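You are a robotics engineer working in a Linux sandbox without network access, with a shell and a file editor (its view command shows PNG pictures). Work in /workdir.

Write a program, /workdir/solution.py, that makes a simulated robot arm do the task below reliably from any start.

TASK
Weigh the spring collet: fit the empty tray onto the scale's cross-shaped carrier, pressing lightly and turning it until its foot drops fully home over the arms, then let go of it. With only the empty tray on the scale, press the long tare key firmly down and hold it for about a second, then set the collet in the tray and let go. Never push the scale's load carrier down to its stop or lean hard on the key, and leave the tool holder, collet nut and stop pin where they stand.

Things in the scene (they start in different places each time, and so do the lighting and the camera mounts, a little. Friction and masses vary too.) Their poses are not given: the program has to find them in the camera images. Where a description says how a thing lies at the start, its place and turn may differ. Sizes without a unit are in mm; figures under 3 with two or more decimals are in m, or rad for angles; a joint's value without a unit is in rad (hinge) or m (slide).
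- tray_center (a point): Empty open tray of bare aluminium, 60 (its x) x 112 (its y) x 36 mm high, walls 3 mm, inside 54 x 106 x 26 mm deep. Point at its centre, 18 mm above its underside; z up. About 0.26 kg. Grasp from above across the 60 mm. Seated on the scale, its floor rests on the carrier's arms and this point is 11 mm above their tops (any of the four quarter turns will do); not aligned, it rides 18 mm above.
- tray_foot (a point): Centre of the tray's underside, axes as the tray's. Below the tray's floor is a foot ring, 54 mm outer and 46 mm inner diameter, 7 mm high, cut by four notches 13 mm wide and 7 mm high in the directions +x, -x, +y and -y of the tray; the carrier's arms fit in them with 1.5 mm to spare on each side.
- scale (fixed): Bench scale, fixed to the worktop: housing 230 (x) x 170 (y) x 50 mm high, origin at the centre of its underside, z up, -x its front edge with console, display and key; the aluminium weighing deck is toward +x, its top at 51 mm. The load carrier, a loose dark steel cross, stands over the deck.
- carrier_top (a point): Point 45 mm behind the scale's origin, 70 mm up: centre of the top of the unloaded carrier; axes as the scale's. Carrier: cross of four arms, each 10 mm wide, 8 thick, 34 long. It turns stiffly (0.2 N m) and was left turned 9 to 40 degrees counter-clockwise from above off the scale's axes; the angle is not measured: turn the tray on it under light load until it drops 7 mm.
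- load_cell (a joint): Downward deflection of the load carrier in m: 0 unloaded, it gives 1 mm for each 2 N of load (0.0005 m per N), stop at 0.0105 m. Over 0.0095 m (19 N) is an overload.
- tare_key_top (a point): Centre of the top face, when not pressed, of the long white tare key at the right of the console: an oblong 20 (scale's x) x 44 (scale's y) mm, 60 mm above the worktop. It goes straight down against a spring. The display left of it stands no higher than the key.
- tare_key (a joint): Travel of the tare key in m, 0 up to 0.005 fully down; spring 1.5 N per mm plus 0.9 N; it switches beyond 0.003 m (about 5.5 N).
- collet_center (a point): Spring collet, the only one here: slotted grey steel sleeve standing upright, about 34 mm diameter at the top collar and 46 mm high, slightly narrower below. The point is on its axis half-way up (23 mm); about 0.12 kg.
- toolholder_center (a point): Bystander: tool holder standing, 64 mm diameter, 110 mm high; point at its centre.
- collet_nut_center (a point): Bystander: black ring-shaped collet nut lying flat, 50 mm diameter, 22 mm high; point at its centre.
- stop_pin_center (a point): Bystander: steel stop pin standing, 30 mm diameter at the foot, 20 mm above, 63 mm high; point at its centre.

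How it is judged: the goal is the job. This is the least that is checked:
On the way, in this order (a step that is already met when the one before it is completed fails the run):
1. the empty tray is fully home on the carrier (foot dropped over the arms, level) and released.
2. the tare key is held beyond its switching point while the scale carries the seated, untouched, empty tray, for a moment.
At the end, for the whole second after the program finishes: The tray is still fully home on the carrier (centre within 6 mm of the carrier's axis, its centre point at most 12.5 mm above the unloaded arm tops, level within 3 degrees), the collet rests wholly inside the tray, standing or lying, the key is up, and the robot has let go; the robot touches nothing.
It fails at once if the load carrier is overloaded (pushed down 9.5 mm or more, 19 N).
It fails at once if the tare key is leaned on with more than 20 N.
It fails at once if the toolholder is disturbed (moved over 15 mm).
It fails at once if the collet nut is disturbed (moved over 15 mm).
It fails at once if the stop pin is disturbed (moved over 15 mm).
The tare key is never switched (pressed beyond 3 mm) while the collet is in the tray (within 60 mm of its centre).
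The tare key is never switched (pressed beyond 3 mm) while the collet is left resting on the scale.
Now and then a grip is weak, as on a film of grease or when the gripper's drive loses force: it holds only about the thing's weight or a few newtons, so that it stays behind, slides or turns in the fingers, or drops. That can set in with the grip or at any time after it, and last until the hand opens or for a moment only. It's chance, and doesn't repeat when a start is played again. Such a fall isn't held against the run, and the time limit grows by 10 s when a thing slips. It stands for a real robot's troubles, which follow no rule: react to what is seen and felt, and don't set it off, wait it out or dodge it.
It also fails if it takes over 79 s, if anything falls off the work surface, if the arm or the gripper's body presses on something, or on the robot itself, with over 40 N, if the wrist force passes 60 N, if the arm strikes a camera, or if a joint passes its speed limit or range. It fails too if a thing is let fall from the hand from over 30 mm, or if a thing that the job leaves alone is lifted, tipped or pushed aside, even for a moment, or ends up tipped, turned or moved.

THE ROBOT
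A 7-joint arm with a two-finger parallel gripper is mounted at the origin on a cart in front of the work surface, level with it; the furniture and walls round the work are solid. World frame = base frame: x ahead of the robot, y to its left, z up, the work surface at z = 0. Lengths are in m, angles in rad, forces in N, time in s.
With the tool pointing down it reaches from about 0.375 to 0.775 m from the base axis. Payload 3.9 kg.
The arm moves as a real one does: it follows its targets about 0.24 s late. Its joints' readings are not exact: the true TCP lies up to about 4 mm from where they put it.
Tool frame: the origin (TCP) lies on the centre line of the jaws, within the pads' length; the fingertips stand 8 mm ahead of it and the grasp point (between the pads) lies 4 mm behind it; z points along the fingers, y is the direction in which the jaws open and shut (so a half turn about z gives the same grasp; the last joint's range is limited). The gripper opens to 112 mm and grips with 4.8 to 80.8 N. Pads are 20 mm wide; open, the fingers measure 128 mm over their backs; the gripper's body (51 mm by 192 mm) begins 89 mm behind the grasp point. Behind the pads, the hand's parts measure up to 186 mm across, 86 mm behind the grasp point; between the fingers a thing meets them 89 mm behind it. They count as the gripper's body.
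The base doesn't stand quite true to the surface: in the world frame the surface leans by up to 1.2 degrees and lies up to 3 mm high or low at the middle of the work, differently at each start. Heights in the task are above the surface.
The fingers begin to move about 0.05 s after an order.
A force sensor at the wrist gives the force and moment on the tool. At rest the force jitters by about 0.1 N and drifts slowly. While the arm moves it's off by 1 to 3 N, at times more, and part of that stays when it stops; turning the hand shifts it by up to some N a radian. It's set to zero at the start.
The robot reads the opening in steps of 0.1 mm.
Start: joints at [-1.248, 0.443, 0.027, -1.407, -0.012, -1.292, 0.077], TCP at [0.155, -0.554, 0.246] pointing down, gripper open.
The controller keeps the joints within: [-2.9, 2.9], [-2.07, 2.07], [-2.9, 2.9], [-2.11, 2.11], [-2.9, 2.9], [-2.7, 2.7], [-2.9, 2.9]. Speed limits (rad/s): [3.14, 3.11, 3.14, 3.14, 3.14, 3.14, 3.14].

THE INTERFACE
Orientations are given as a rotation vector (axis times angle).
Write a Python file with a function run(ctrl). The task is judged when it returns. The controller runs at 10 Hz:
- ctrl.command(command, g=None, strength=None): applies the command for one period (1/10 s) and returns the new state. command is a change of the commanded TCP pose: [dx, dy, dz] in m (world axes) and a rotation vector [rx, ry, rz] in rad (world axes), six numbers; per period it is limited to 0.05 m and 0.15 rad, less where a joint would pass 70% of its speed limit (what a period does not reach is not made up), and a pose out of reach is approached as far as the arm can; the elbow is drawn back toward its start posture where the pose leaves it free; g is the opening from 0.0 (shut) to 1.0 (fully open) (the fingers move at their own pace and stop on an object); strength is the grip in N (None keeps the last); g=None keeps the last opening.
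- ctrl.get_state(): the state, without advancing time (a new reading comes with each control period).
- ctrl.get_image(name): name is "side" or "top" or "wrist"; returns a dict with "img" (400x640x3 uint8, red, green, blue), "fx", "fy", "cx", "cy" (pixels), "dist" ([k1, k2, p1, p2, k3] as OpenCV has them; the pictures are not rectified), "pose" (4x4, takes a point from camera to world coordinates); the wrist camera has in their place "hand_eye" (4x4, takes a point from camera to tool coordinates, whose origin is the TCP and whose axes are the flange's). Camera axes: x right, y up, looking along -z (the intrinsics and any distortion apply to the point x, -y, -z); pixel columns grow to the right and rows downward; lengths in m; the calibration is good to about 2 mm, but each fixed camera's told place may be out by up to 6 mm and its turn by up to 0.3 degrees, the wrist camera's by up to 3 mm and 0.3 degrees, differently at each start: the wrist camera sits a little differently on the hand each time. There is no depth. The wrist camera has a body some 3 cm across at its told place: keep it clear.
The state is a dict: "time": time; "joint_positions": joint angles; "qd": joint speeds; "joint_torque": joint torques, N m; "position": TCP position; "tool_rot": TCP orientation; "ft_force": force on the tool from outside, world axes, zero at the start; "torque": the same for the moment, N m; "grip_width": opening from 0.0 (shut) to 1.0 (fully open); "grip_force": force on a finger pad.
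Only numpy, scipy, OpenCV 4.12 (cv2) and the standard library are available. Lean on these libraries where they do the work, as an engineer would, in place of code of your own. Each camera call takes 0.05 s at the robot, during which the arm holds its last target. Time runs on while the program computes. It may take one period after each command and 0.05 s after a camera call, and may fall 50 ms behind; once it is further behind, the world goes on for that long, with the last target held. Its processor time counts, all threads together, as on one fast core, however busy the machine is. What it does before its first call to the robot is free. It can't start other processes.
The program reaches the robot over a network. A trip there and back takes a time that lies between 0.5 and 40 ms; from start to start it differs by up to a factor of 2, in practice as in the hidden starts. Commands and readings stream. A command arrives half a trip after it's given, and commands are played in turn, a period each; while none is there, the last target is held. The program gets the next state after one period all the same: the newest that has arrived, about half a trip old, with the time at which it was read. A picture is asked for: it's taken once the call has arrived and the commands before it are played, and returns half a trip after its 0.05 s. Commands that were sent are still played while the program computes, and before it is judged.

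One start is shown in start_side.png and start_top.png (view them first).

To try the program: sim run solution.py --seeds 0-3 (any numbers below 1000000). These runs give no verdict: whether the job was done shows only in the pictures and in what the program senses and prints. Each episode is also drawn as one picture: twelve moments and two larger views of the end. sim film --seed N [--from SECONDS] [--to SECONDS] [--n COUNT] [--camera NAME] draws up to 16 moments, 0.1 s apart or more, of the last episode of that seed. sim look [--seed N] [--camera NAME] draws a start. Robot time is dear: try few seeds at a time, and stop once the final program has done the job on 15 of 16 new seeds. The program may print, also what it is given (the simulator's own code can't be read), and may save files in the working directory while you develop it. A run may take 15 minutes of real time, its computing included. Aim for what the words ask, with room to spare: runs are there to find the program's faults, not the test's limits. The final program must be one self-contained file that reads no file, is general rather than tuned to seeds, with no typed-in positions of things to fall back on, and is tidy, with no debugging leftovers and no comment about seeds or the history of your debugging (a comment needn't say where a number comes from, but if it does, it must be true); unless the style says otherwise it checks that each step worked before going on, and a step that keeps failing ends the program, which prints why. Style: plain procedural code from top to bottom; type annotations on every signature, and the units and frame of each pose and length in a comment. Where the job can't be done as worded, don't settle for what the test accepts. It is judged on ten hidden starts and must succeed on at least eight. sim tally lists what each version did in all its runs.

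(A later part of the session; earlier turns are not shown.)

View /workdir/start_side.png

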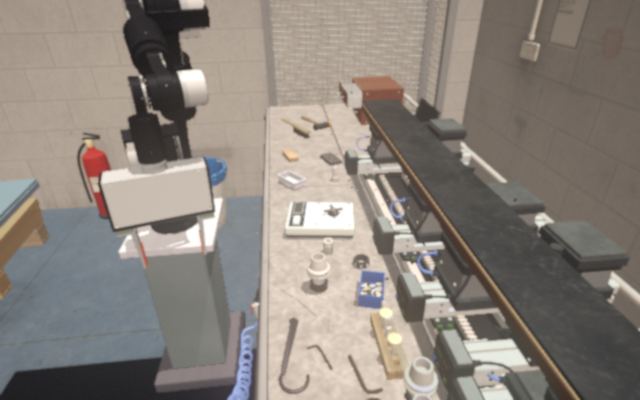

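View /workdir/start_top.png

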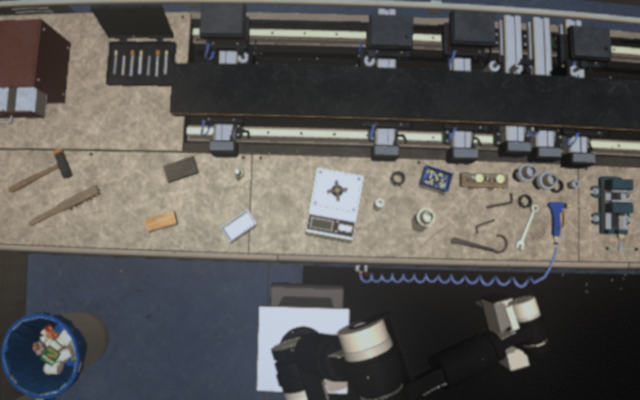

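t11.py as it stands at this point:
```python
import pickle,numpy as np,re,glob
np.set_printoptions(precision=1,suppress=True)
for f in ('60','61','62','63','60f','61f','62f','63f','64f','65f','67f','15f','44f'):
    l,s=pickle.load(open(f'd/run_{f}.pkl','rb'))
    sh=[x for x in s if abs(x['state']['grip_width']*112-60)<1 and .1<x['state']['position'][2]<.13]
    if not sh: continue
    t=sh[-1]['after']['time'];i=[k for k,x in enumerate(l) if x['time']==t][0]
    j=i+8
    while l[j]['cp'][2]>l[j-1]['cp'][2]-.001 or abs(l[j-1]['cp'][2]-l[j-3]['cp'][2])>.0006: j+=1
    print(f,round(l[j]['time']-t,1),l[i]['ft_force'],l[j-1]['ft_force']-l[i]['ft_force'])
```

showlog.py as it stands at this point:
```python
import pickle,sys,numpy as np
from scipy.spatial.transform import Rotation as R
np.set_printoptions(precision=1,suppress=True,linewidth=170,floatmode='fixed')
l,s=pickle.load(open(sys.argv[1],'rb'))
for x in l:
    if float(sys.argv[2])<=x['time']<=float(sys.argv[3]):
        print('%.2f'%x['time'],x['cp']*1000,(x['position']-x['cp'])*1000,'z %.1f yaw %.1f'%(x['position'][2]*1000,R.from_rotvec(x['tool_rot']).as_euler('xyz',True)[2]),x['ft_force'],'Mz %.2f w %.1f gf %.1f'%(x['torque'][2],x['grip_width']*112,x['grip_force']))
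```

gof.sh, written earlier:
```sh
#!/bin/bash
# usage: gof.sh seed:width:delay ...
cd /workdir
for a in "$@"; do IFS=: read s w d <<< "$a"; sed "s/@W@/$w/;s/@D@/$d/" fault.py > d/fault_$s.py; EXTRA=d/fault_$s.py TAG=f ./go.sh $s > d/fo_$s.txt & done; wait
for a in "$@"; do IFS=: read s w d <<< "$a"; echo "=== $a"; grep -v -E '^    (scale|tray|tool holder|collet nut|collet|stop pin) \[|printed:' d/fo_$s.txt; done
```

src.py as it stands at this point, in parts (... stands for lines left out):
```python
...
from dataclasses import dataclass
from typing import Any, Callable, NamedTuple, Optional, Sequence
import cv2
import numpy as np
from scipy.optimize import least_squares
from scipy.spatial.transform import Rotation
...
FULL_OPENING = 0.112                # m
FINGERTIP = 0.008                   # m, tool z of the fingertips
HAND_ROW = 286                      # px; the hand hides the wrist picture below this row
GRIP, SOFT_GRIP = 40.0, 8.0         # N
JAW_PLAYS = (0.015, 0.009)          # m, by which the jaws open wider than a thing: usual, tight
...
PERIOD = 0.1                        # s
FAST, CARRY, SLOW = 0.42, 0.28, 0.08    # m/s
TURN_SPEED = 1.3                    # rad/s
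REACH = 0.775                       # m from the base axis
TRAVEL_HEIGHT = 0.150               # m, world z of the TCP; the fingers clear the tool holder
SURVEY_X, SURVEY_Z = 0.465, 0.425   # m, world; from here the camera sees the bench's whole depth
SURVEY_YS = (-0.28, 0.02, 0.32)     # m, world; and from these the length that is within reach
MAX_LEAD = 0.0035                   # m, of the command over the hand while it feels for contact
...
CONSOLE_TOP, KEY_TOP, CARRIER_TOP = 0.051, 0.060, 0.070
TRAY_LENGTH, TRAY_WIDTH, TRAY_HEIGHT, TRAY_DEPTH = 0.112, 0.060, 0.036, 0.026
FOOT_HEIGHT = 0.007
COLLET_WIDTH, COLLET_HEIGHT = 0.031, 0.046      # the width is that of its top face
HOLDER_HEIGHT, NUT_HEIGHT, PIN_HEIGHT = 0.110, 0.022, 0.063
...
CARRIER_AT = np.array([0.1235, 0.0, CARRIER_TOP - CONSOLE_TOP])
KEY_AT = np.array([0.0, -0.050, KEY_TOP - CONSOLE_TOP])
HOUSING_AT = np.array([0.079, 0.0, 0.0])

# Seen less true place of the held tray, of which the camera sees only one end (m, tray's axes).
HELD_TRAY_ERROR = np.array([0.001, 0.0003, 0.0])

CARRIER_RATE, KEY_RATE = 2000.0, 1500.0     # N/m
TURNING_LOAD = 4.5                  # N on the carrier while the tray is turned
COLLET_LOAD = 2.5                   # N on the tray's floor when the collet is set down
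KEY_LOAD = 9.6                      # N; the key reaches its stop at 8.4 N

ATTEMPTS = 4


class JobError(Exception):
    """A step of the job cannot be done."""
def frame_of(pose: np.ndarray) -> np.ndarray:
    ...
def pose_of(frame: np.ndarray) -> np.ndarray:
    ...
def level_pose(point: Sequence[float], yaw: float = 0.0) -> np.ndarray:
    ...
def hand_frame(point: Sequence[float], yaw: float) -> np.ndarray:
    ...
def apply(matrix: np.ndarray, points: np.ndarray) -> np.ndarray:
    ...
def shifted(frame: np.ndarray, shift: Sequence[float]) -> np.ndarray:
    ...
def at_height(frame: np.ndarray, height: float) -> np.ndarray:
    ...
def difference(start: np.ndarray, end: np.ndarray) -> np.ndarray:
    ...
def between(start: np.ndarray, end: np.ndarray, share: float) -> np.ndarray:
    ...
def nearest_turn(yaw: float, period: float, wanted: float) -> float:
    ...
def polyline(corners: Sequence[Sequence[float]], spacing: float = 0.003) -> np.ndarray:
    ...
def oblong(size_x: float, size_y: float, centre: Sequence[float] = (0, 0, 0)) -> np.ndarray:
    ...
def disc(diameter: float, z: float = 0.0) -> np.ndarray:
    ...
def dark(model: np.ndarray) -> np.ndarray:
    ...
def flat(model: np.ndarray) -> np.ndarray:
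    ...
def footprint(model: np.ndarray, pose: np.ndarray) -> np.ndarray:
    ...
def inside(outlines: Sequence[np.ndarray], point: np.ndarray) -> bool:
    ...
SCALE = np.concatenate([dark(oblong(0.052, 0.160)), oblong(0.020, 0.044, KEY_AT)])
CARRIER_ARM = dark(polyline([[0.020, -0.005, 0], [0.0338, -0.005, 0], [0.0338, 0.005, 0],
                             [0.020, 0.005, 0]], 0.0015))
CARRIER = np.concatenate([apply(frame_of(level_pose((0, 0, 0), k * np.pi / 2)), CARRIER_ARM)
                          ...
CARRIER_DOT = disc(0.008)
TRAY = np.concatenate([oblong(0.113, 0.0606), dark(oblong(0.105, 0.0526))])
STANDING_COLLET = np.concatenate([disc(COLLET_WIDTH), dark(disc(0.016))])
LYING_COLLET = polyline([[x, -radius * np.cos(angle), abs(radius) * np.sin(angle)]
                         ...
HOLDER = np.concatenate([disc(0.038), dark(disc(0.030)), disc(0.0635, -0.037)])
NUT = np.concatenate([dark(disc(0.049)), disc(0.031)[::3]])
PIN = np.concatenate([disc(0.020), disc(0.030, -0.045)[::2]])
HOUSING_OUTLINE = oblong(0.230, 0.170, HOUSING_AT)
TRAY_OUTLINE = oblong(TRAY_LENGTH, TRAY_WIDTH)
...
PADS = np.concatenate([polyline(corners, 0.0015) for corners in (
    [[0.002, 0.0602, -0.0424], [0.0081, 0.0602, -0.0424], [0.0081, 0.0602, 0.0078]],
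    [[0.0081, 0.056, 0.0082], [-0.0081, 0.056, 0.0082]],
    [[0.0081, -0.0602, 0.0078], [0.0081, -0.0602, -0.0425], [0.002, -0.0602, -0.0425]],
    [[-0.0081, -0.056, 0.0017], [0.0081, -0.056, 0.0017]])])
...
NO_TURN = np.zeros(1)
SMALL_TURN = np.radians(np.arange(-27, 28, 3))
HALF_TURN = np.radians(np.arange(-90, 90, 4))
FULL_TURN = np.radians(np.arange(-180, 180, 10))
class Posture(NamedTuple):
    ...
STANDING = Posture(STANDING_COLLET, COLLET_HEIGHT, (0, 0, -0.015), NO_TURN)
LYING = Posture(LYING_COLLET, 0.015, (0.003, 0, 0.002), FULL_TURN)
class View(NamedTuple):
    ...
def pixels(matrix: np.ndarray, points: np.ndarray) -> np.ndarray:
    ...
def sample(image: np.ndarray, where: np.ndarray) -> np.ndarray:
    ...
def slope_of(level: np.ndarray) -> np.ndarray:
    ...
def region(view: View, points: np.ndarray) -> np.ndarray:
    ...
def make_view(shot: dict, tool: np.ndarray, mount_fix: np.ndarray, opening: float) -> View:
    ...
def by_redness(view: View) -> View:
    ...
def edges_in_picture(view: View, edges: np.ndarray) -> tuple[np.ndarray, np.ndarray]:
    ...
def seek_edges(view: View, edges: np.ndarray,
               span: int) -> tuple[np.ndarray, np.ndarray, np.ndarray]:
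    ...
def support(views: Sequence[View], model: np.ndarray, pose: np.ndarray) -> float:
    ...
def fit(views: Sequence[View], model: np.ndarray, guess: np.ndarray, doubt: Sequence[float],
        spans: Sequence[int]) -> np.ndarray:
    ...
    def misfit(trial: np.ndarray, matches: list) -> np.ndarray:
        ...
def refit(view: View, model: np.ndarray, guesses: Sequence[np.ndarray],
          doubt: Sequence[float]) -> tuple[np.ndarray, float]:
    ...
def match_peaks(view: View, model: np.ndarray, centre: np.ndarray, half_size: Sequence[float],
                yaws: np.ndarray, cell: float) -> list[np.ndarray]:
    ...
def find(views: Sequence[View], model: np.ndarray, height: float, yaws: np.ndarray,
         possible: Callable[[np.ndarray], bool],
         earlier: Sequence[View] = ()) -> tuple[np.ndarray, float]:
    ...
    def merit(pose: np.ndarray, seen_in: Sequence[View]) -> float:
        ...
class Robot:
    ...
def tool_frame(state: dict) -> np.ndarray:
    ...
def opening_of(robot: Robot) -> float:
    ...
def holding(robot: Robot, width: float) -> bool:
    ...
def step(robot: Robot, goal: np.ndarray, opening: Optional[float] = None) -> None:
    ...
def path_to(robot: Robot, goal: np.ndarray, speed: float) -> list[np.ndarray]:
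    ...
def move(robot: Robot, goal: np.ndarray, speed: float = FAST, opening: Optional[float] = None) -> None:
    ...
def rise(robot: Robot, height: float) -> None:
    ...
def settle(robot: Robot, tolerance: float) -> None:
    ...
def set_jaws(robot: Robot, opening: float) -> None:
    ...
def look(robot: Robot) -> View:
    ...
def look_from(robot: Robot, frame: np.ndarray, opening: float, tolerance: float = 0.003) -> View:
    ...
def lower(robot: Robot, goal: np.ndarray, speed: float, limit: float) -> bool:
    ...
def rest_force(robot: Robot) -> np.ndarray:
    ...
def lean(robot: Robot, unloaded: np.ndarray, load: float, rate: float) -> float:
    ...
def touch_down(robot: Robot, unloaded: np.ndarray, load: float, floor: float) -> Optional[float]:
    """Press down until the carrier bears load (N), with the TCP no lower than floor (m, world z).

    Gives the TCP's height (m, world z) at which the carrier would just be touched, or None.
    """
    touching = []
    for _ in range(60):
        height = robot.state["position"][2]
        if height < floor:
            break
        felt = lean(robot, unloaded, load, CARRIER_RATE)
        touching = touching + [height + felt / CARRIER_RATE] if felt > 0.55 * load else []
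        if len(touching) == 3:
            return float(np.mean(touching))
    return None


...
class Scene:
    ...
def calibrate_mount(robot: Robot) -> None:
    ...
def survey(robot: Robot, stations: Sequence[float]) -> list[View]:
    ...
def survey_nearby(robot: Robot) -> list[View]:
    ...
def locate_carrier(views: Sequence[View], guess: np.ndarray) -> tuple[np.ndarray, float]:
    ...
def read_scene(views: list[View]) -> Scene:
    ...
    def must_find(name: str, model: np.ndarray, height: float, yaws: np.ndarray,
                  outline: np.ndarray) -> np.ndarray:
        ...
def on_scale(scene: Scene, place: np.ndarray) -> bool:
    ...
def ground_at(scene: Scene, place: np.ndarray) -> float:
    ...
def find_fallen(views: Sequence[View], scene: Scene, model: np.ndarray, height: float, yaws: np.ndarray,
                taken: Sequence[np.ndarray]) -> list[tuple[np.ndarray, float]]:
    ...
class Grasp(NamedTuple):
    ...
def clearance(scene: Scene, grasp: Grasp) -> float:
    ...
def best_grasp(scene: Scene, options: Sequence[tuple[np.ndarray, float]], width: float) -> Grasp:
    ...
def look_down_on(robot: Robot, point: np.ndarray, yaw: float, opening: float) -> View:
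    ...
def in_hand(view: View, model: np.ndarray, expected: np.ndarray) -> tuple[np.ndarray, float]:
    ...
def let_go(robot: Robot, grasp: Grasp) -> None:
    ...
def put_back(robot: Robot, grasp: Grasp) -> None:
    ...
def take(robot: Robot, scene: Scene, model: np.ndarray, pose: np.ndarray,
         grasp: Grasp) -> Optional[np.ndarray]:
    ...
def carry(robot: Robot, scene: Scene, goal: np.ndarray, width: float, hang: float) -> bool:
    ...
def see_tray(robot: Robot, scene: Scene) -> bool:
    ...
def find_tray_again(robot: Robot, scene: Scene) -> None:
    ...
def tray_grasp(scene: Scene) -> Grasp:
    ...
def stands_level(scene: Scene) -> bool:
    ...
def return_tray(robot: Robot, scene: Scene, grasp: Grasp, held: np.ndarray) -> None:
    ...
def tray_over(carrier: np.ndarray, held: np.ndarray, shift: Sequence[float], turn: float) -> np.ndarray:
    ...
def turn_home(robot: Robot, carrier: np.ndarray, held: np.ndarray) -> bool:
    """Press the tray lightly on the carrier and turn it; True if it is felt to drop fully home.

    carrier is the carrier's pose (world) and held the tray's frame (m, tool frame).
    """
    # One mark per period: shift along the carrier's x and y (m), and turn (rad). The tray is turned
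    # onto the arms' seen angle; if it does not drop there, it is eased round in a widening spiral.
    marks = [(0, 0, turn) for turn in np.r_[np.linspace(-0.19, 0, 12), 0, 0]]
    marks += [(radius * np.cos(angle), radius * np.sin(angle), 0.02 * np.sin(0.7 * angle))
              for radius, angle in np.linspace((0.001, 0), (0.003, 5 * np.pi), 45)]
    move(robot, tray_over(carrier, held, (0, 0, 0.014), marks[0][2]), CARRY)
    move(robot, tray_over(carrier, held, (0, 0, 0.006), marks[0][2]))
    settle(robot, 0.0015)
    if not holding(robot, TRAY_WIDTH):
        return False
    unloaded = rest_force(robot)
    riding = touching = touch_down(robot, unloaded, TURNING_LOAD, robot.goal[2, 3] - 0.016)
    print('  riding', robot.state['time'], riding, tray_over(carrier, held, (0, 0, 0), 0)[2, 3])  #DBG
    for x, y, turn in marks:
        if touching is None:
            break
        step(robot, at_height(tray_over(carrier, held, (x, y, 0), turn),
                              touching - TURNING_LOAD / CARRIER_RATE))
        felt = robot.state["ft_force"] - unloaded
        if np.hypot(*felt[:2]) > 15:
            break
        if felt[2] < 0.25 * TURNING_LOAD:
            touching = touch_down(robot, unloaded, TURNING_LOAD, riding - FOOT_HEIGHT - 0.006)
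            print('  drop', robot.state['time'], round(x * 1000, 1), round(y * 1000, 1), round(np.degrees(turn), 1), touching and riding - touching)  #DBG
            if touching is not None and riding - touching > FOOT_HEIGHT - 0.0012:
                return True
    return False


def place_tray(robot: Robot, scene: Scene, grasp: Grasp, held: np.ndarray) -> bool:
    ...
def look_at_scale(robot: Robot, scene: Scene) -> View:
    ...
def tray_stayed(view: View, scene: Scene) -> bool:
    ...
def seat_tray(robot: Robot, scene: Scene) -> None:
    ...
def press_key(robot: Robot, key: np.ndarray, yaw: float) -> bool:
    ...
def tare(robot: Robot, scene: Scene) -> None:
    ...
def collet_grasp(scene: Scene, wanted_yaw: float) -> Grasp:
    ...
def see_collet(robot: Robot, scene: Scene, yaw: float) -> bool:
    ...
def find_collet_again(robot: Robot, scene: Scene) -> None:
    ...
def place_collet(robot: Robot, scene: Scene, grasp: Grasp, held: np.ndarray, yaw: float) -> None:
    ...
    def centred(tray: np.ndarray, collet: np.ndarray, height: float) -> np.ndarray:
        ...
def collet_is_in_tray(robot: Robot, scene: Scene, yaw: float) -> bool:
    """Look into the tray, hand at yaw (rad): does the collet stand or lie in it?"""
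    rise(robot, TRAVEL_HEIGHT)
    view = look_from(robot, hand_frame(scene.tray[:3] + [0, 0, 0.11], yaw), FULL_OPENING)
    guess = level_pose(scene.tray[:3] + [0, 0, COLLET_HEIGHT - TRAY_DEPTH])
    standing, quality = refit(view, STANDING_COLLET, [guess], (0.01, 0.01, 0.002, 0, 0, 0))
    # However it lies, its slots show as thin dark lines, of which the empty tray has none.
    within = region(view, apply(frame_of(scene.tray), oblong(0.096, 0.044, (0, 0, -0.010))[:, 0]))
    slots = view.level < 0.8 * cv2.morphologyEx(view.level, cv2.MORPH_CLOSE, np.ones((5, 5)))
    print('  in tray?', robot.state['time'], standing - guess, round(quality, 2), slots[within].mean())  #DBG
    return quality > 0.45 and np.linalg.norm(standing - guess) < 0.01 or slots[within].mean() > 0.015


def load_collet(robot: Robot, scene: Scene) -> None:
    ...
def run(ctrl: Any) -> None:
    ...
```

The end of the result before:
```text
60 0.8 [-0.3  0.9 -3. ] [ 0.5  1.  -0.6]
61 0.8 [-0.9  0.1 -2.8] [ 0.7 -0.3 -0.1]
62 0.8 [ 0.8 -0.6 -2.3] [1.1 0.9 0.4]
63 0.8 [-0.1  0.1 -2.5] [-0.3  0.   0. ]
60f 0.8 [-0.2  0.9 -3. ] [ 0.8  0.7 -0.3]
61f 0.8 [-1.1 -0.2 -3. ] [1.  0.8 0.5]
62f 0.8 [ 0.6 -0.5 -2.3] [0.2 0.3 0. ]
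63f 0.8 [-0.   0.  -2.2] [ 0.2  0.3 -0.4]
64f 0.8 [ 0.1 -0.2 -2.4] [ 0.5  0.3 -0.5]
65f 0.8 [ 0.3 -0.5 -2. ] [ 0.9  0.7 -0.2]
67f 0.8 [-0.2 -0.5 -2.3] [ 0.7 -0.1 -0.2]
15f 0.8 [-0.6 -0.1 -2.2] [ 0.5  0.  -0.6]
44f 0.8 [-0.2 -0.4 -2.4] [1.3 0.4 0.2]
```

```bash
cd /workdir && sed -i 's/j=i+8/j=i+20/' t11.py && python3 t11.py; python3 showlog.py d/run_60.pkl 17.5 23.6
```

```text
60 4.3 [-0.3  0.9 -3. ] [ 0.  -0.2  0. ]
61 4.4 [-0.9  0.1 -2.8] [ 2.7  0.8 -0. ]
62 4.5 [ 0.8 -0.6 -2.3] [ 1.1  0.6 -1.2]
63 4.4 [-0.1  0.1 -2.5] [1.8 0.3 0. ]
60f 4.4 [-0.2  0.9 -3. ] [-0.  -0.  -0.5]
61f 4.4 [-1.1 -0.2 -3. ] [ 1.2  0.8 -0. ]
62f 4.5 [ 0.6 -0.5 -2.3] [1.  0.7 0.1]
63f 4.3 [-0.   0.  -2.2] [ 1.2  0.9 -0.7]
64f 2.4 [ 0.1 -0.2 -2.4] [-0.1  0.  -0.4]
65f 2.4 [ 0.3 -0.5 -2. ] [-0.2  0.2 -0.1]
67f 4.6 [-0.2 -0.5 -2.3] [ 0.5  0.3 -0.2]
15f 2.6 [-0.6 -0.1 -2.2] [ 0.2  0.1 -0.1]
44f 2.4 [-0.2 -0.4 -2.4] [-0.1  0.2  0. ]
17.50 [475.8 -25.8 111.5] [ 0.1 -0.8  0.8] z 112.3 yaw 46.6 [-0.1  0.9 -3.1] Mz 0.00 w 59.7 gf 40.0
17.65 [475.8 -25.7 111.5] [ 0.1 -0.7  0.8] z 112.3 yaw 46.6 [-0.3  0.9 -3.0] Mz 0.01 w 59.7 gf 40.0
17.75 [478.3 -23.0 111.4] [-2.4 -3.1  0.9] z 112.2 yaw 46.6 [-0.3  0.8 -2.9] Mz 0.00 w 59.7 gf 40.0
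17.85 [486.0 -15.1 111.1] [ -9.4 -10.3   1.2] z 112.2 yaw 46.5 [-0.5  0.6 -3.3] Mz 0.01 w 59.7 gf 40.0
17.95 [498.9  -1.9 110.6] [-19.1 -20.5   1.7] z 112.3 yaw 45.8 [-1.0  0.4 -3.1] Mz 0.01 w 59.7 gf 40.0
18.05 [514.3  14.0 110.0] [-27.4 -29.5   2.1] z 112.1 yaw 44.6 [-1.0  0.4 -2.6] Mz 0.00 w 59.7 gf 40.0
18.15 [527.1  27.3 109.5] [-29.6 -32.1   2.3] z 111.8 yaw 42.7 [-0.8  0.7 -3.2] Mz 0.01 w 59.7 gf 40.0
18.25 [534.8  35.2 109.2] [-24.8 -27.2   2.0] z 111.2 yaw 40.7 [ 0.1  1.0 -3.7] Mz 0.01 w 59.7 gf 40.0
18.35 [537.4  37.8 109.1] [-16.2 -17.7   1.3] z 110.5 yaw 38.9 [ 0.3  1.9 -3.6] Mz 0.01 w 59.7 gf 40.0
18.45 [537.4  37.8 107.8] [-8.2 -8.9  1.9] z 109.7 yaw 37.5 [ 0.1  1.7 -3.1] Mz 0.01 w 59.7 gf 40.0
18.55 [537.4  37.8 105.1] [-3.8 -4.0  4.0] z 109.1 yaw 36.7 [ 0.2  1.9 -3.3] Mz 0.01 w 59.7 gf 40.0
18.65 [537.4  37.8 102.5] [-1.9 -2.1  5.6] z 108.1 yaw 36.2 [ 0.0  1.0 -3.2] Mz 0.01 w 59.7 gf 40.0
18.75 [537.4  37.8 101.1] [-1.9 -1.6  5.2] z 106.3 yaw 35.9 [ 0.0  1.0 -3.3] Mz 0.02 w 59.7 gf 40.0
18.85 [537.4  37.8 101.1] [-2.1 -1.3  3.2] z 104.3 yaw 35.8 [ 0.2  1.0 -3.3] Mz 0.01 w 59.7 gf 40.0
18.95 [537.4  37.8 101.1] [-1.2 -1.0  1.9] z 103.0 yaw 35.7 [-0.1  0.9 -3.3] Mz 0.02 w 59.7 gf 40.0
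19.05 [537.4  37.8 101.1] [-0.7 -0.7  1.2] z 102.4 yaw 35.6 [ 0.0  1.1 -3.0] Mz 0.01 w 59.7 gf 40.0
19.15 [537.4  37.8 101.1] [-0.4 -0.6  1.0] z 102.1 yaw 35.7 [-0.3  1.1 -3.0] Mz 0.01 w 59.7 gf 40.0
19.25 [537.4  37.8 101.1] [-0.2 -0.5  0.8] z 102.0 yaw 35.7 [-0.2  1.2 -3.0] Mz 0.02 w 59.7 gf 40.0
19.35 [537.4  37.8 101.1] [-0.1 -0.5  0.8] z 101.9 yaw 35.7 [-0.0  1.2 -3.0] Mz 0.02 w 59.7 gf 40.0
19.45 [537.4  37.8  98.3] [ 0.0 -0.4  3.6] z 101.9 yaw 35.7 [-0.1  1.1 -3.0] Mz 0.01 w 59.7 gf 40.0
19.55 [537.4  37.8  98.2] [ 0.2 -0.3  2.9] z 101.1 yaw 35.7 [-0.2  1.1 -2.7] Mz 0.00 w 59.7 gf 40.0
19.65 [537.4  37.8  97.5] [ 0.3 -0.3  2.6] z 100.1 yaw 35.8 [-0.1  1.2 -3.0] Mz 0.02 w 59.7 gf 40.0
19.75 [537.4  37.8  96.5] [ 0.3 -0.3  2.8] z 99.3 yaw 35.8 [-0.2  1.1 -3.1] Mz 0.00 w 59.7 gf 40.0
19.85 [537.4  37.8  95.6] [ 0.4 -0.3  2.9] z 98.5 yaw 35.8 [-0.1  1.1 -2.9] Mz 0.01 w 59.7 gf 40.0
19.95 [537.4  37.8  94.9] [ 0.5 -0.3  2.8] z 97.7 yaw 35.8 [-0.4  1.0 -3.0] Mz 0.02 w 59.7 gf 40.0
20.05 [537.4  37.8  94.0] [ 0.6 -0.2  2.9] z 96.9 yaw 35.8 [-0.3  1.0 -2.7] Mz 0.01 w 59.7 gf 40.0
20.15 [537.4  37.8  93.3] [ 0.6 -0.3  2.9] z 96.2 yaw 35.8 [-0.2  1.0 -1.6] Mz 0.00 w 59.7 gf 40.0
20.25 [537.4  37.8  94.5] [ 0.7 -0.3  1.0] z 95.5 yaw 35.8 [-0.4  0.9 -0.5] Mz 0.00 w 59.7 gf 40.0
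20.35 [537.4  37.8  94.4] [ 0.7 -0.3  0.9] z 95.2 yaw 35.8 [0.2 1.0 0.0] Mz 0.01 w 59.7 gf 40.0
20.45 [537.4  37.8  94.4] [ 0.5 -0.3  0.8] z 95.2 yaw 35.8 [0.4 1.0 0.3] Mz 0.01 w 59.7 gf 40.0
20.55 [537.4  37.8  94.4] [ 0.2 -0.4  0.7] z 95.1 yaw 35.8 [0.4 1.0 0.4] Mz 0.01 w 59.7 gf 40.0
20.65 [537.4  37.8  94.4] [ 0.0 -0.4  0.6] z 95.0 yaw 35.8 [0.5 1.1 0.5] Mz 0.01 w 59.7 gf 40.0
20.75 [537.4  37.8  94.4] [-0.3 -0.5  0.4] z 94.8 yaw 35.8 [0.4 1.0 0.9] Mz -0.00 w 59.7 gf 40.0
20.85 [537.4  37.9  94.4] [-0.3 -0.5  0.3] z 94.7 yaw 36.1 [-0.9  0.8  0.9] Mz -0.01 w 59.7 gf 40.0
20.95 [537.4  37.9  94.4] [-0.1 -0.4  0.5] z 94.8 yaw 36.7 [-0.7  0.8  0.8] Mz -0.01 w 59.7 gf 40.0
21.05 [537.5  37.9  94.4] [-0.0 -0.4  0.5] z 94.9 yaw 37.5 [0.0 0.8 0.6] Mz -0.01 w 59.7 gf 40.0
21.15 [537.5  37.9  94.4] [-0.0 -0.4  0.5] z 94.9 yaw 38.3 [-0.2  0.9  0.5] Mz -0.00 w 59.7 gf 40.0
21.25 [537.5  37.9  94.4] [-0.0  0.5  0.4] z 94.8 yaw 39.3 [-0.1  0.0  0.5] Mz 0.01 w 59.7 gf 40.0
21.35 [537.5  37.9  94.4] [0.2 1.5 0.3] z 94.6 yaw 40.4 [-1.1  1.0  1.1] Mz 0.00 w 59.7 gf 40.0
21.45 [537.5  37.9  94.4] [0.5 1.4 0.2] z 94.6 yaw 41.4 [-0.2  1.8  1.1] Mz -0.01 w 59.7 gf 40.0
21.55 [537.5  37.9  94.4] [0.8 0.9 0.1] z 94.5 yaw 42.4 [-0.4  1.6  0.7] Mz -0.00 w 59.7 gf 40.0
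21.65 [537.5  37.9  94.4] [1.1 0.3 0.1] z 94.4 yaw 43.3 [-0.5  1.8  0.4] Mz -0.00 w 59.7 gf 40.0
21.75 [537.5  37.9  94.4] [1.2 0.1 0.0] z 94.4 yaw 44.3 [-0.3  1.8  0.0] Mz 0.00 w 59.7 gf 40.0
21.85 [537.5  37.9  94.4] [ 1.2 -0.2 -0.0] z 94.3 yaw 45.3 [-0.2  0.7 -3.0] Mz 0.01 w 59.7 gf 40.0
21.95 [537.5  37.9  90.7] [ 0.7 -0.5  3.3] z 94.0 yaw 45.9 [ 0.1  0.9 -3.2] Mz 0.00 w 59.7 gf 40.0
22.05 [537.5  37.9  90.4] [-0.2 -0.6  3.2] z 93.6 yaw 46.3 [-0.2  1.1 -3.3] Mz 0.01 w 59.7 gf 40.0
22.15 [537.5  37.9  89.9] [-0.8 -0.7  3.3] z 93.2 yaw 46.6 [-0.7  1.0 -3.2] Mz 0.00 w 59.7 gf 40.0
22.25 [537.5  37.9  89.6] [ 0.1 -0.5  3.5] z 93.0 yaw 46.7 [-0.3  1.5 -3.3] Mz 0.00 w 59.7 gf 40.0
22.35 [537.5  37.9  89.4] [ 0.7 -1.8  3.8] z 93.2 yaw 46.7 [-0.9  2.4 -3.1] Mz -0.01 w 59.7 gf 40.0
22.45 [537.5  37.9  89.5] [ 0.5 -1.8  3.2] z 92.7 yaw 46.6 [-0.6  1.7 -2.7] Mz 0.00 w 59.7 gf 40.0
22.55 [537.5  37.9  89.0] [ 0.4 -1.6  2.6] z 91.6 yaw 46.6 [-0.1  1.0 -3.0] Mz 0.01 w 59.7 gf 40.0
22.65 [537.5  37.9  88.0] [-0.0 -1.1  2.7] z 90.7 yaw 46.7 [-0.3  1.1 -3.1] Mz 0.01 w 59.7 gf 40.0
22.75 [537.5  37.9  87.0] [-0.2 -0.7  2.7] z 89.7 yaw 46.7 [-0.0  1.0 -2.8] Mz 0.00 w 59.7 gf 40.0
22.85 [537.5  37.9  86.1] [-0.2 -0.7  2.8] z 88.9 yaw 46.7 [-0.5  0.7 -1.4] Mz 0.01 w 59.7 gf 40.0
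22.95 [537.5  37.9  87.4] [-0.1 -0.6  0.8] z 88.2 yaw 46.7 [-0.7  0.3  0.2] Mz 0.00 w 59.7 gf 40.0
23.05 [537.5  37.9  87.4] [-0.1 -0.6  0.5] z 87.8 yaw 46.7 [-0.4  0.4  0.8] Mz 0.00 w 59.7 gf 40.0
23.15 [537.5  37.9  87.4] [-0.2 -0.6  0.4] z 87.8 yaw 46.7 [0.5 0.6 1.0] Mz 0.02 w 59.7 gf 40.0
23.25 [537.5  37.9  87.4] [-0.4 -0.5  0.3] z 87.7 yaw 46.7 [0.5 0.6 1.1] Mz 0.01 w 59.7 gf 40.0
23.35 [537.5  37.9  87.4] [-0.7 -0.3  0.1] z 87.5 yaw 46.6 [-0.1  1.0 -0.2] Mz 0.01 w 62.4 gf 0.0
23.45 [537.5  37.9  87.4] [-0.9 -0.3 -0.1] z 87.3 yaw 46.7 [-0.2  0.9 -0.2] Mz 0.02 w 72.2 gf 0.0
23.55 [537.5  37.9  87.4] [-1.1 -0.3 -0.2] z 87.2 yaw 46.7 [-0.7  0.9 -0.4] Mz 0.01 w 74.6 gf 0.0
```

```bash
cd /workdir && python3 - <<'E'
s=open('src.py').read()
def rep(a,b):
    global s
    assert s.count(a)==1,(s.count(a),a)
    s=s.replace(a,b)
rep('''    move(robot, tray_over(carrier, held, (0, 0, 0.014), marks[0][2]), CARRY)
    move(robot, tray_over(carrier, held, (0, 0, 0.006), marks[0][2]))
    settle(robot, 0.0015)
    if not holding(robot, TRAY_WIDTH):
        return False
    unloaded = rest_force(robot)
    riding = touching = touch_down(robot, unloaded, TURNING_LOAD, robot.goal[2, 3] - 0.016)
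''','''    hanging_free = robot.state["ft_force"]
    move(robot, tray_over(carrier, held, (0, 0, 0.011), marks[0][2]), CARRY)
    settle(robot, 0.0015)
    unloaded = rest_force(robot)
    print('  hover', unloaded - hanging_free)  #DBG
    if unloaded[2] - hanging_free[2] > 2.0 or not holding(robot, TRAY_WIDTH):
        print("The tray has slipped down onto the scale.")
        return False
    riding = touching = touch_down(robot, unloaded, TURNING_LOAD, robot.goal[2, 3] - 0.020)
''')
rep("        if np.hypot(*felt[:2]) > 15:\n","        if np.hypot(*felt[:2]) > 15 or felt[2] > TURNING_LOAD + MAX_EXCESS:\n")
rep('''        if height < floor:
            break
        felt = lean(robot, unloaded, load, CARRIER_RATE)
''','''        felt = lean(robot, unloaded, load, CARRIER_RATE)
        if height < floor or felt > load + MAX_EXCESS:
            break
''')
rep('''KEY_LOAD = 9.6 ''','''MAX_EXCESS = 6.0                    # N over those loads, at which the pressing is given up
KEY_LOAD = 9.6 ''')
rep("slots[within].mean() > 0.015","slots[within].mean() > 0.02")
open('src.py','w').write(s)
E
./gof.sh 66:60:4.5 68:60:6.5 69:60:3.9 70:31:4.3
```

```text
=== 66:60:4.5
seed 66: ran (57.03 s, 2.08 s of it while the program computed)
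  peaks (forces smoothed over 0.04 s; joint_speed as a share of its limit): {'wrist_N': 15.76, 'joint_speed': 0.4}
    close tray 10.1917 [0.5607 0.3209 0.0414 0.     0.     1.6476] 0.96
      clearance 0.1012 0.075
      gripped 12.8917 0.059910508474576275 [ 0.0009  0.      0.0142 -0.002   0.0004 -0.    ]
      in hand [ 0.0002  0.0007  0.0131 -0.002   0.0004  0.001 ] 0.74
      in hand [ 0.0001  0.0007  0.0128 -0.002   0.0004  0.0016] 0.61
      carrier 17.4167 [ 0.5915 -0.0476  0.0675  0.      0.      0.4531] 0.92 [-0.     -0.0033  0.0026  0.      0.     -0.0029]
    FAULT at 18.5167 [ 0.5913 -0.0496  0.1035]
      hover [ 0.0894 -0.2518  2.6477]
    The tray has slipped down onto the scale.
    The tray is not home.
    close tray 21.675 [ 0.5901 -0.0476  0.1025  0.      0.      0.3393] 0.46
      clearance 0.0156 0.075
      gripped 24.275 0.06104949152542374 [ 0.      0.      0.0132 -0.0001  0.0015  0.0003]
      in hand [ 0.0005 -0.0008  0.0115 -0.0001  0.0015 -0.0287] 0.53
      in hand [ 0.0001 -0.0005  0.011  -0.0002  0.0015 -0.0414] 0.59
      carrier 28.2 [ 0.5912 -0.0472  0.0666  0.      0.      0.4515] 0.9 [-0.0003  0.0004 -0.0009  0.      0.     -0.0015]
      hover [-0.0813 -0.0592 -0.031 ]
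      riding 32.1 0.09098942594818261 0.09159754192500412
      drop 35.2 1.0 0.0 0.0 0.00707668444365607
      home? [ 0.0005  0.0019 -0.0001  0.      0.     -0.0091] 0.71
      key 41.9667 0.06442419537837864 0.004851114693868272 7.984646884259653 8 0.06336757556737035
    close collet 44.225 [ 0.5399 -0.2096  0.0378  0.      0.      0.    ] 0.77 [-0.     -0.0026  0.0012  0.      0.      0.    ]
      clearance 0.0172 0.046
      gripped 46.925 0.03189152542372881 [-0.0003  0.      0.0146  0.0004  0.0012  0.    ]
      in hand [-0.0003  0.0002  0.0161  0.0004  0.0012  0.    ] 0.72
      in hand [-0.0002  0.0002  0.0162  0.0004  0.0012  0.    ] 0.72
      collet down 53.65 0.09758811847210674 0.09952844663734031
      in tray? 55.7167 [ 0.0036  0.0026 -0.0003  0.      0.      0.    ] 0.68 0.01757142857142857
    Done: the collet is in the tray on the tared scale.
seed 66 drawn, picture: /workdir/pics/film_48_66.png
=== 68:60:6.5
seed 68: ran (47.86 s, 2.02 s of it while the program computed)
  peaks (forces smoothed over 0.04 s; joint_speed as a share of its limit): {'wrist_N': 15.39, 'joint_speed': 0.38}
    close tray 10.5833 [0.3983 0.2925 0.0379 0.     0.     2.1004] 0.86
      clearance 0.0779 0.075
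      gripped 13.2833 0.06002440677966102 [ 0.0005  0.      0.014  -0.0019  0.0011  0.0001]
      in hand [-0.0001  0.0009  0.0103 -0.0019  0.0011 -0.0002] 0.73
      in hand [-0.0004  0.0006  0.01   -0.0019  0.0011 -0.0005] 0.75
      carrier 17.8917 [0.5677 0.0799 0.0705 0.     0.     0.7288] 0.93 [ 0.0003 -0.0019  0.001   0.      0.     -0.0007]
      hover [ 0.1885 -0.0174  0.0625]
    FAULT at 20.8917 [0.5692 0.0803 0.1045]
      riding 21.6917 0.10362213407846921 0.09643057728908783
      drop 24.4917 0 0 -1.0 0.007181456538166001
      home? [-0.0001  0.0017  0.0011  0.      0.     -0.0172] 0.8
      key 31.1417 0.06788668090692464 0.004829655500445937 7.986430098739472 8 0.06534987453467431
    close collet 33.9 [ 0.4128 -0.429   0.0439  0.      0.      0.    ] 0.94 [-0.0012 -0.0018 -0.0019  0.      0.      0.    ]
      clearance 0.1018 0.046
      gripped 36.6 0.03189152542372881 [-0.0002  0.      0.015  -0.0001  0.0003  0.    ]
      in hand [-0.001   0.0004  0.015  -0.0001  0.0003  0.    ] 0.96
      in hand [-0.0009  0.0003  0.015  -0.0001  0.0003  0.    ] 0.91
      collet down 44.5 0.10203443941641255 0.10451673729293444
      in tray? 46.5583 [ 0.0021  0.0002 -0.0008  0.      0.      0.    ] 0.88 0.024284717376133986
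    Done: the collet is in the tray on the tared scale.
seed 68 drawn, picture: /workdir/pics/film_49_68.png
=== 69:60:3.9
seed 69: ran (42.68 s, 5.37 s of it while the program computed)
  peaks (forces smoothed over 0.04 s; joint_speed as a share of its limit): {'wrist_N': 8.73, 'joint_speed': 0.49}
    close tray 10.4833 [ 0.5664 -0.3119  0.0316  0.      0.      1.3343] 0.84
      clearance 0.0124 0.075
      gripped 13.1833 0.059910508474576275 [ 0.0003  0.      0.0074 -0.0002  0.0011 -0.    ]
      in hand [ 0.0004  0.0023 -0.008  -0.0002  0.0012  0.005 ] 0.79
    The grip is weak, or the thing did not come up with the hand.
      gf 0.0
    close tray 17.8083 [ 0.5657 -0.3109  0.0357  0.      0.      1.3426] 0.17
    The tray is not where it was last seen.
      tray again [(array([ 0.5625, -0.2909,  0.0301,  0.    ,  0.    ,  1.1753]), np.float64(0.71)), (array([ 0.4975, -0.1246,  0.0902,  0.    ,  0.    ,  0.0907]), np.float64(0.18)), (array([ 0.5623, -0.2914,  0.0302, -0.0249, -0.0358,  1.1774]), np.float64(0.6)), (array([ 0.4945, -0.1242,  0.0829,  0.112 ,  0.1839,  0.1044]), np.float64(0.1))]
    close tray 25.275 [ 0.5613 -0.2916  0.0328  0.      0.      1.1758] 0.85
      clearance 0.0023 0.075
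      gripped 27.975 0.059910508474576275 [0.0006 0.     0.0127 0.0002 0.0006 0.    ]
      in hand [-0.0001  0.001   0.0123  0.0002  0.0006 -0.0047] 0.66
      in hand [-0.0004  0.001   0.0129  0.0002  0.0006 -0.0042] 0.61
      carrier 32.5917 [ 0.5823 -0.0619  0.067   0.      0.      0.4958] 0.91 [-0.0006 -0.0025  0.0036  0.      0.      0.0014]
    FAULT at 32.9917 [ 0.5168 -0.0997  0.1052]
      hover [ 1.3532 -7.8874  2.5758]
    The tray has slipped down onto the scale.
    The tray is not home.
    close tray 36.3583 [ 0.5871 -0.0584  0.1037  0.      0.      0.4457] 0.27
    The tray is not where it was last seen.
      tray again [(array([0.3888, 0.095 , 0.0346, 0.    , 0.    , 1.3322]), np.float64(0.13)), (array([ 0.5393, -0.0808,  0.0857,  0.    ,  0.    ,  0.3352]), np.float64(0.41)), (array([0.3896, 0.095 , 0.0331, 0.1646, 0.0081, 1.3319]), np.float64(0.04)), (array([ 0.5361, -0.0806,  0.0911,  0.011 , -0.2525,  0.3951]), np.float64(0.43))]
    Stopped: the tray could not be brought home on the carrier.
seed 69 drawn, picture: /workdir/pics/film_47_69.png
=== 70:31:4.3
seed 70: ran (51.83 s, 2.05 s of it while the program computed)
  peaks (forces smoothed over 0.04 s; joint_speed as a share of its limit): {'wrist_N': 11.69, 'joint_speed': 0.33}
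    close tray 9.4583 [0.4725 0.2448 0.0374 0.     0.     0.1098] 0.92
      clearance 0.0924 0.075
      gripped 12.1583 0.06002440677966102 [ 0.0011  0.      0.0137  0.0007  0.0005 -0.0001]
      in hand [ 0.0017  0.0005  0.0122  0.0007  0.0005 -0.0023] 0.71
      in hand [ 0.0019  0.0009  0.0127  0.0007  0.0005 -0.0003] 0.65
      carrier 17.1833 [ 0.6068 -0.0195  0.0678  0.      0.      0.7343] 0.89 [-0.0008 -0.0034  0.003   0.      0.      0.0004]
      hover [ 0.0991 -0.0405 -0.0116]
      riding 20.6833 0.09211437847409208 0.0911423297390171
      drop 23.0833 0 0 -2.0 0.0068911863227198306
      home? [-0.0003  0.0014  0.0015  0.      0.     -0.0359] 0.71
      key 29.6417 0.06366127950120194 0.004828748953267188 8.047060724373681 8 0.06142165680840987
    close collet 32.1083 [ 0.4048 -0.4084  0.0332  0.      0.      0.    ] 0.92 [ 0.0008 -0.0014  0.0033  0.      0.      0.    ]
      clearance 0.0868 0.046
      gripped 34.8083 0.03189152542372881 [-0.0001  0.      0.015   0.0001  0.0008  0.0002]
      in hand [-0.0006  0.0004  0.0006  0.0001  0.0008  0.0002] 0.95
    The grip is weak, or the thing did not come up with the hand.
      gf 6.598886926076375
    close collet 39.3333 [ 0.4064 -0.4082  0.0346  0.      0.     -0.3491] 0.91 [0.0016 0.0002 0.0014 0.     0.     0.    ]
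      clearance 0.086 0.046
      gripped 42.0333 0.031094237288135596 [-0.0001  0.      0.0144  0.0006  0.0015  0.0001]
      in hand [-0.001   0.0002  0.0132  0.0006  0.0015  0.0001] 0.96
      in hand [-0.0009  0.0002  0.0133  0.0006  0.0015  0.0001] 0.98
    FAULT at 47.4583 [ 0.6084 -0.019   0.1199]
      collet down 48.5583 None 0.1036020838108826
    The collet was not felt to meet the tray's floor.
      in tray? 50.5167 [ 0.0023 -0.0007 -0.0002  0.      0.      0.    ] 0.86 0.031118587047939444
    Done: the collet is in the tray on the tared scale.
seed 70 drawn, picture: /workdir/pics/film_46_70.png
```

```bash
cd /workdir && python3 showlog.py d/run_69f.pkl 12.6 16.6; echo; python3 showlog.py d/run_70f.pkl 34.4 36.2; echo;  python3 showlog.py d/run_70f.pkl 46.6 49
```

```text
12.68 [ 566.4 -311.9   23.6] [ 0.0 -0.3  1.4] z 25.1 yaw 76.4 [-0.2  0.7 -0.1] Mz -0.01 w 74.9 gf 0.0
12.78 [ 566.4 -311.9   23.6] [ 0.0 -0.3  1.1] z 24.7 yaw 76.4 [-0.2  0.6  0.1] Mz -0.01 w 74.9 gf 0.0
12.88 [ 566.4 -311.9   23.6] [-0.0 -0.3  0.9] z 24.5 yaw 76.4 [-0.1  0.6  0.1] Mz -0.01 w 73.0 gf 0.0
12.98 [ 566.4 -311.9   23.6] [-0.2 -0.2  0.6] z 24.3 yaw 76.4 [-0.1  0.8  0.1] Mz -0.00 w 62.4 gf 0.0
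13.08 [ 566.4 -311.9   23.6] [-0.2 -0.3  0.6] z 24.2 yaw 76.4 [0.4 0.6 1.3] Mz -0.01 w 59.9 gf 8.0
13.18 [ 566.4 -311.9   23.6] [-0.3 -0.2  0.6] z 24.3 yaw 76.4 [0.7 0.5 2.4] Mz -0.01 w 59.9 gf 8.0
13.28 [ 566.4 -311.9   24.5] [-0.4 -0.2 -0.3] z 24.2 yaw 76.5 [0.6 0.5 3.7] Mz -0.01 w 59.9 gf 8.0
13.38 [ 566.4 -311.9   27.2] [-0.4 -0.2 -3.0] z 24.2 yaw 76.4 [0.6 0.1 2.8] Mz -0.01 w 59.9 gf 8.0
13.48 [ 566.4 -311.9   31.6] [-0.5 -0.1 -7.4] z 24.2 yaw 76.4 [0.5 0.2 2.0] Mz -0.02 w 59.9 gf 8.0
13.58 [ 566.4 -311.9   36.1] [ -1.0   0.2 -11.8] z 24.3 yaw 76.4 [ 0.5  0.5 -2.0] Mz -0.00 w 59.9 gf 8.0
13.68 [ 566.4 -311.9   38.7] [ -2.5   1.3 -13.6] z 25.1 yaw 76.4 [-0.4  1.2 -2.8] Mz -0.01 w 59.9 gf 8.0
13.78 [ 566.4 -311.9   39.6] [ -2.0   1.0 -10.5] z 29.2 yaw 76.4 [-0.4  0.7 -2.7] Mz -0.01 w 59.9 gf 8.0
13.88 [ 566.4 -311.9   39.6] [-1.0  0.2 -5.4] z 34.2 yaw 76.4 [-0.2  0.9 -2.2] Mz -0.01 w 59.9 gf 8.0
13.98 [ 566.4 -311.9   39.6] [-0.3 -0.1 -2.1] z 37.5 yaw 76.4 [ 0.1  0.6 -0.9] Mz -0.01 w 59.9 gf 8.0
14.08 [ 566.4 -311.9   39.6] [ 0.4 -0.6 -0.1] z 39.5 yaw 76.4 [0.3 0.7 0.2] Mz -0.02 w 42.0 gf 0.0
14.18 [ 566.4 -311.9   39.6] [ 0.1 -0.4  0.4] z 40.0 yaw 76.4 [-0.1  0.7 -0.0] Mz -0.01 w 17.1 gf 0.0
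14.28 [ 566.4 -311.9   39.6] [-0.1 -0.3  0.3] z 40.0 yaw 76.4 [-0.1  0.6 -0.0] Mz -0.01 w 2.3 gf 0.0
14.44 [ 566.4 -311.9   39.6] [-0.3 -0.2  0.4] z 40.0 yaw 76.4 [-0.0  0.6 -0.1] Mz -0.01 w 0.5 gf 0.0
14.54 [ 566.4 -311.9   39.1] [ 0.0 -0.3  1.1] z 40.2 yaw 76.4 [-0.1  0.9 -0.2] Mz -0.00 w 0.5 gf 0.0
14.64 [ 566.4 -311.9   37.5] [ 0.1 -0.4  2.8] z 40.3 yaw 76.4 [-0.1  0.8 -0.2] Mz -0.01 w 0.5 gf 0.0
14.74 [ 566.4 -311.9   34.8] [ 0.1 -0.4  5.6] z 40.4 yaw 76.4 [-0.1  0.7 -0.1] Mz -0.01 w 0.5 gf 0.0
14.84 [ 566.4 -311.9   31.6] [-0.0 -0.4  8.8] z 40.4 yaw 76.4 [-0.2  0.8 -0.2] Mz -0.01 w 0.5 gf 0.0
14.94 [ 566.4 -311.9   28.4] [ 1.2 -1.0 12.0] z 40.4 yaw 76.4 [-0.5  1.2 -0.1] Mz -0.01 w 0.5 gf 0.0
15.04 [ 566.4 -311.9   25.8] [ 2.5 -1.7 12.8] z 38.6 yaw 76.4 [-0.3  1.0 -0.0] Mz -0.01 w 0.5 gf 0.0
15.14 [ 566.4 -311.9   24.2] [ 2.6 -1.6 10.3] z 34.5 yaw 76.4 [-0.2  0.9  0.1] Mz -0.00 w 0.5 gf 0.0
15.24 [ 566.4 -311.9   23.6] [ 1.3 -1.0  6.3] z 30.0 yaw 76.4 [-0.2  0.8 -0.0] Mz -0.01 w 0.5 gf 0.0
15.34 [ 566.4 -311.9   23.6] [ 0.6 -0.7  3.4] z 27.0 yaw 76.4 [-0.3  0.8 -0.2] Mz -0.01 w 0.5 gf 0.0
15.44 [ 566.4 -311.9   23.6] [ 0.3 -0.5  1.9] z 25.5 yaw 76.4 [-0.3  0.8 -0.0] Mz -0.01 w 0.5 gf 0.0
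15.54 [ 566.4 -311.9   23.6] [ 0.2 -0.4  1.2] z 24.8 yaw 76.4 [-0.2  0.8  0.1] Mz -0.01 w 0.5 gf 0.0
15.64 [ 566.4 -311.9   23.6] [ 0.1 -0.4  1.0] z 24.6 yaw 76.4 [-0.2  0.8  0.2] Mz -0.02 w 0.5 gf 0.0
15.74 [ 566.4 -311.9   23.6] [ 0.1 -0.4  0.8] z 24.4 yaw 76.4 [-0.2  1.0  0.2] Mz -0.01 w 2.5 gf 0.0
15.84 [ 566.4 -311.9   23.6] [ 0.1 -0.4  0.7] z 24.3 yaw 76.4 [-0.4  0.8  0.1] Mz -0.01 w 13.0 gf 0.0
15.94 [ 566.4 -311.9   23.6] [ 0.0 -0.3  0.6] z 24.3 yaw 76.4 [-0.4  0.8  0.0] Mz -0.00 w 25.3 gf 0.0
16.04 [ 566.4 -311.9   23.6] [-0.0 -0.4  0.6] z 24.2 yaw 76.4 [ 1.9  0.2 -1.0] Mz -0.03 w 37.4 gf 9.3
16.14 [ 566.4 -311.9   23.6] [ 0.0 -0.3  0.6] z 24.2 yaw 76.4 [-0.0  0.7  0.1] Mz -0.00 w 37.4 gf 8.0
16.24 [ 566.4 -311.9   28.9] [-0.0 -0.3 -4.7] z 24.2 yaw 76.4 [-0.1  0.6 -0.3] Mz -0.01 w 37.8 gf 39.9
16.34 [ 566.4 -311.9   44.7] [ -0.1  -0.3 -20.5] z 24.2 yaw 76.4 [-0.3  0.5 -0.3] Mz -0.01 w 37.8 gf 39.9
16.44 [ 566.4 -311.9   71.0] [ -2.8   1.2 -45.9] z 25.1 yaw 76.4 [-0.7  0.6 -3.6] Mz -0.01 w 37.8 gf 39.9
16.54 [ 566.4 -311.9  102.6] [ -4.6   1.8 -65.6] z 37.0 yaw 76.4 [ 0.3  0.4 -4.3] Mz -0.01 w 37.8 gf 39.9

34.41 [ 404.8 -408.3   18.0] [ 0.1 -0.4  1.1] z 19.1 yaw -20.0 [-0.0 -0.1  0.0] Mz -0.00 w 46.0 gf 0.0
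34.51 [ 404.8 -408.3   18.0] [ 0.0 -0.4  0.9] z 18.8 yaw -20.0 [-0.0  0.1 -0.1] Mz -0.01 w 44.0 gf 0.0
34.61 [ 404.8 -408.3   18.0] [-0.0 -0.3  0.6] z 18.6 yaw -20.0 [-0.1  0.0  0.0] Mz 0.00 w 33.5 gf 0.0
34.71 [ 404.8 -408.3   18.0] [-0.0 -0.4  0.5] z 18.5 yaw -20.0 [-0.7  1.1  5.9] Mz -0.00 w 31.8 gf 8.0
34.81 [ 404.8 -408.3   18.0] [-0.0 -0.4  0.3] z 18.2 yaw -20.0 [-0.4  0.0  0.0] Mz -0.00 w 31.9 gf 7.1
34.91 [ 404.8 -408.3   18.9] [-0.3 -0.2 -0.9] z 17.9 yaw -20.0 [-0.3 -0.2  0.3] Mz -0.00 w 31.9 gf 6.6
35.01 [ 404.8 -408.3   21.5] [-0.3 -0.1 -3.8] z 17.7 yaw -20.0 [-0.1  0.0 -0.0] Mz 0.01 w 31.7 gf 6.5
35.11 [ 404.8 -408.3   26.0] [-0.3 -0.1 -8.3] z 17.6 yaw -20.0 [-0.3  0.5  0.5] Mz 0.00 w 31.2 gf 6.6
35.21 [ 404.8 -408.3   30.4] [ -0.5   0.1 -12.2] z 18.2 yaw -20.0 [ 0.3  0.0 -1.3] Mz -0.00 w 31.2 gf 6.6
35.31 [ 404.8 -408.3   33.1] [ -1.4   0.8 -11.3] z 21.8 yaw -20.0 [-0.1 -0.1 -0.8] Mz -0.00 w 31.2 gf 6.6
35.41 [ 404.8 -408.3   34.0] [-1.9  1.2 -7.7] z 26.2 yaw -20.0 [-0.3 -0.3 -0.5] Mz 0.00 w 31.2 gf 6.6
35.51 [ 404.8 -408.3   34.0] [-1.8  1.2 -4.0] z 29.9 yaw -20.0 [-0.1  0.2 -0.2] Mz 0.00 w 31.2 gf 6.6
35.61 [ 404.8 -408.3   34.0] [-0.9  0.4 -1.5] z 32.4 yaw -20.0 [-0.1  0.4  0.0] Mz -0.00 w 31.0 gf 6.6
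35.71 [ 404.8 -408.3   34.0] [-0.5  0.1 -0.4] z 33.6 yaw -20.0 [ 0.2  0.2 -0.2] Mz 0.01 w 31.0 gf 6.6
35.81 [ 404.8 -408.3   34.0] [-0.3 -0.0  0.1] z 34.0 yaw -20.0 [-0.0  0.2 -0.2] Mz -0.01 w 30.9 gf 6.6
35.91 [ 404.8 -408.3   34.0] [-0.2 -0.1  0.3] z 34.2 yaw -20.0 [-0.1  0.1 -0.1] Mz 0.01 w 30.9 gf 6.6
36.07 [ 404.8 -408.3   34.0] [-0.1 -0.3  0.5] z 34.5 yaw -20.0 [-0.3  0.3 -0.1] Mz -0.00 w 30.9 gf 6.6
36.17 [ 404.8 -408.3   33.4] [ 0.0 -0.4  1.1] z 34.6 yaw -20.0 [-0.4  0.4 -0.0] Mz -0.01 w 30.9 gf 6.6

46.66 [607.5 -20.0 149.4] [-0.2 -1.0  0.9] z 150.3 yaw -48.0 [ 0.0 -0.1 -1.2] Mz -0.00 w 30.6 gf 40.0
46.76 [607.5 -20.0 148.1] [-0.1 -0.6  2.1] z 150.2 yaw -48.0 [-0.1  0.0 -1.1] Mz -0.00 w 30.6 gf 40.0
46.86 [607.6 -20.1 144.2] [-0.1 -0.3  5.8] z 149.9 yaw -47.9 [-0.1 -0.2 -1.2] Mz -0.00 w 30.6 gf 40.0
46.96 [607.8 -20.1 137.7] [-0.4  0.1 11.4] z 149.1 yaw -47.9 [ 0.1  0.0 -0.9] Mz 0.00 w 30.6 gf 40.0
47.06 [608.0 -20.2 129.9] [ 1.1  0.5 17.0] z 146.8 yaw -47.9 [ 0.7  0.3 -0.6] Mz -0.00 w 30.6 gf 40.0
47.16 [608.3 -20.2 122.1] [ 0.9  0.8 19.1] z 141.2 yaw -47.8 [-0.1  0.2 -0.9] Mz -0.00 w 30.6 gf 40.0
47.26 [608.5 -20.3 115.6] [ 0.2  1.0 18.1] z 133.7 yaw -47.8 [-0.2  0.1 -1.2] Mz -0.01 w 30.6 gf 40.0
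47.36 [608.6 -20.3 111.7] [-0.1  1.1 14.7] z 126.3 yaw -47.8 [ 0.0 -0.3 -1.3] Mz -0.00 w 30.6 gf 40.0
47.46 [608.6 -20.3 110.4] [-0.2  1.3  9.5] z 119.9 yaw -47.8 [ 0.0  0.1 -1.2] Mz 0.00 w 30.6 gf 40.0
47.56 [608.6 -20.3 110.4] [-0.1  1.5  5.1] z 115.5 yaw -47.8 [-0.6  0.0 -0.3] Mz -0.00 w 32.3 gf 0.0
47.66 [608.6 -20.3 110.4] [0.0 1.4 2.8] z 113.2 yaw -47.8 [-0.1  0.4 -0.3] Mz -0.01 w 33.8 gf 0.0
47.76 [608.6 -20.3 110.4] [0.1 0.8 1.8] z 112.2 yaw -47.8 [-0.1  0.2  0.0] Mz -0.01 w 33.9 gf 0.0
47.86 [608.6 -20.3 110.4] [0.1 0.2 1.3] z 111.7 yaw -47.9 [-0.1  0.2  0.1] Mz -0.01 w 33.9 gf 0.0
47.96 [608.6 -20.3 110.4] [ 0.2 -0.0  1.0] z 111.4 yaw -47.9 [0.2 0.6 0.3] Mz -0.01 w 32.0 gf 0.1
48.06 [608.6 -20.4 110.3] [ 0.2 -0.2  1.0] z 111.3 yaw -47.9 [0.1 0.6 0.5] Mz -0.01 w 30.4 gf 40.0
48.16 [608.6 -20.4 110.3] [ 0.1 -0.3  0.9] z 111.2 yaw -47.9 [0.2 0.8 0.8] Mz -0.00 w 30.4 gf 40.0
48.26 [608.6 -20.4 107.4] [ 0.2 -0.3  3.7] z 111.1 yaw -47.9 [0.0 0.8 0.9] Mz -0.00 w 30.4 gf 40.0
48.36 [608.6 -20.4 107.3] [ 0.2 -0.3  3.3] z 110.6 yaw -47.9 [-0.0  0.9  2.1] Mz 0.00 w 30.4 gf 40.0
48.46 [608.6 -20.4 109.9] [ 0.3 -0.4 -0.1] z 109.7 yaw -47.9 [-1.0  1.4 11.4] Mz -0.01 w 30.4 gf 40.2
48.56 [608.6 -20.4 112.9] [ 0.3 -0.4 -3.2] z 109.7 yaw -47.9 [-1.3  1.3 11.4] Mz -0.01 w 30.4 gf 40.2
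48.66 [608.6 -20.4 112.9] [ 0.2 -0.4 -3.5] z 109.5 yaw -47.9 [-0.6  0.2 -1.5] Mz 0.00 w 32.5 gf 0.0
48.76 [608.6 -20.4 112.9] [ 0.3 -0.4 -3.4] z 109.5 yaw -47.9 [0.4 0.3 0.1] Mz -0.01 w 42.5 gf 0.0
48.86 [608.6 -20.4 112.9] [-0.9 -0.3 -3.4] z 109.5 yaw -48.0 [0.2 0.3 0.3] Mz -0.00 w 45.6 gf 0.0
48.96 [608.6 -20.4 112.9] [-1.6 -0.5 -3.4] z 109.5 yaw -47.9 [0.1 0.1 0.1] Mz -0.00 w 45.9 gf 0.0
```

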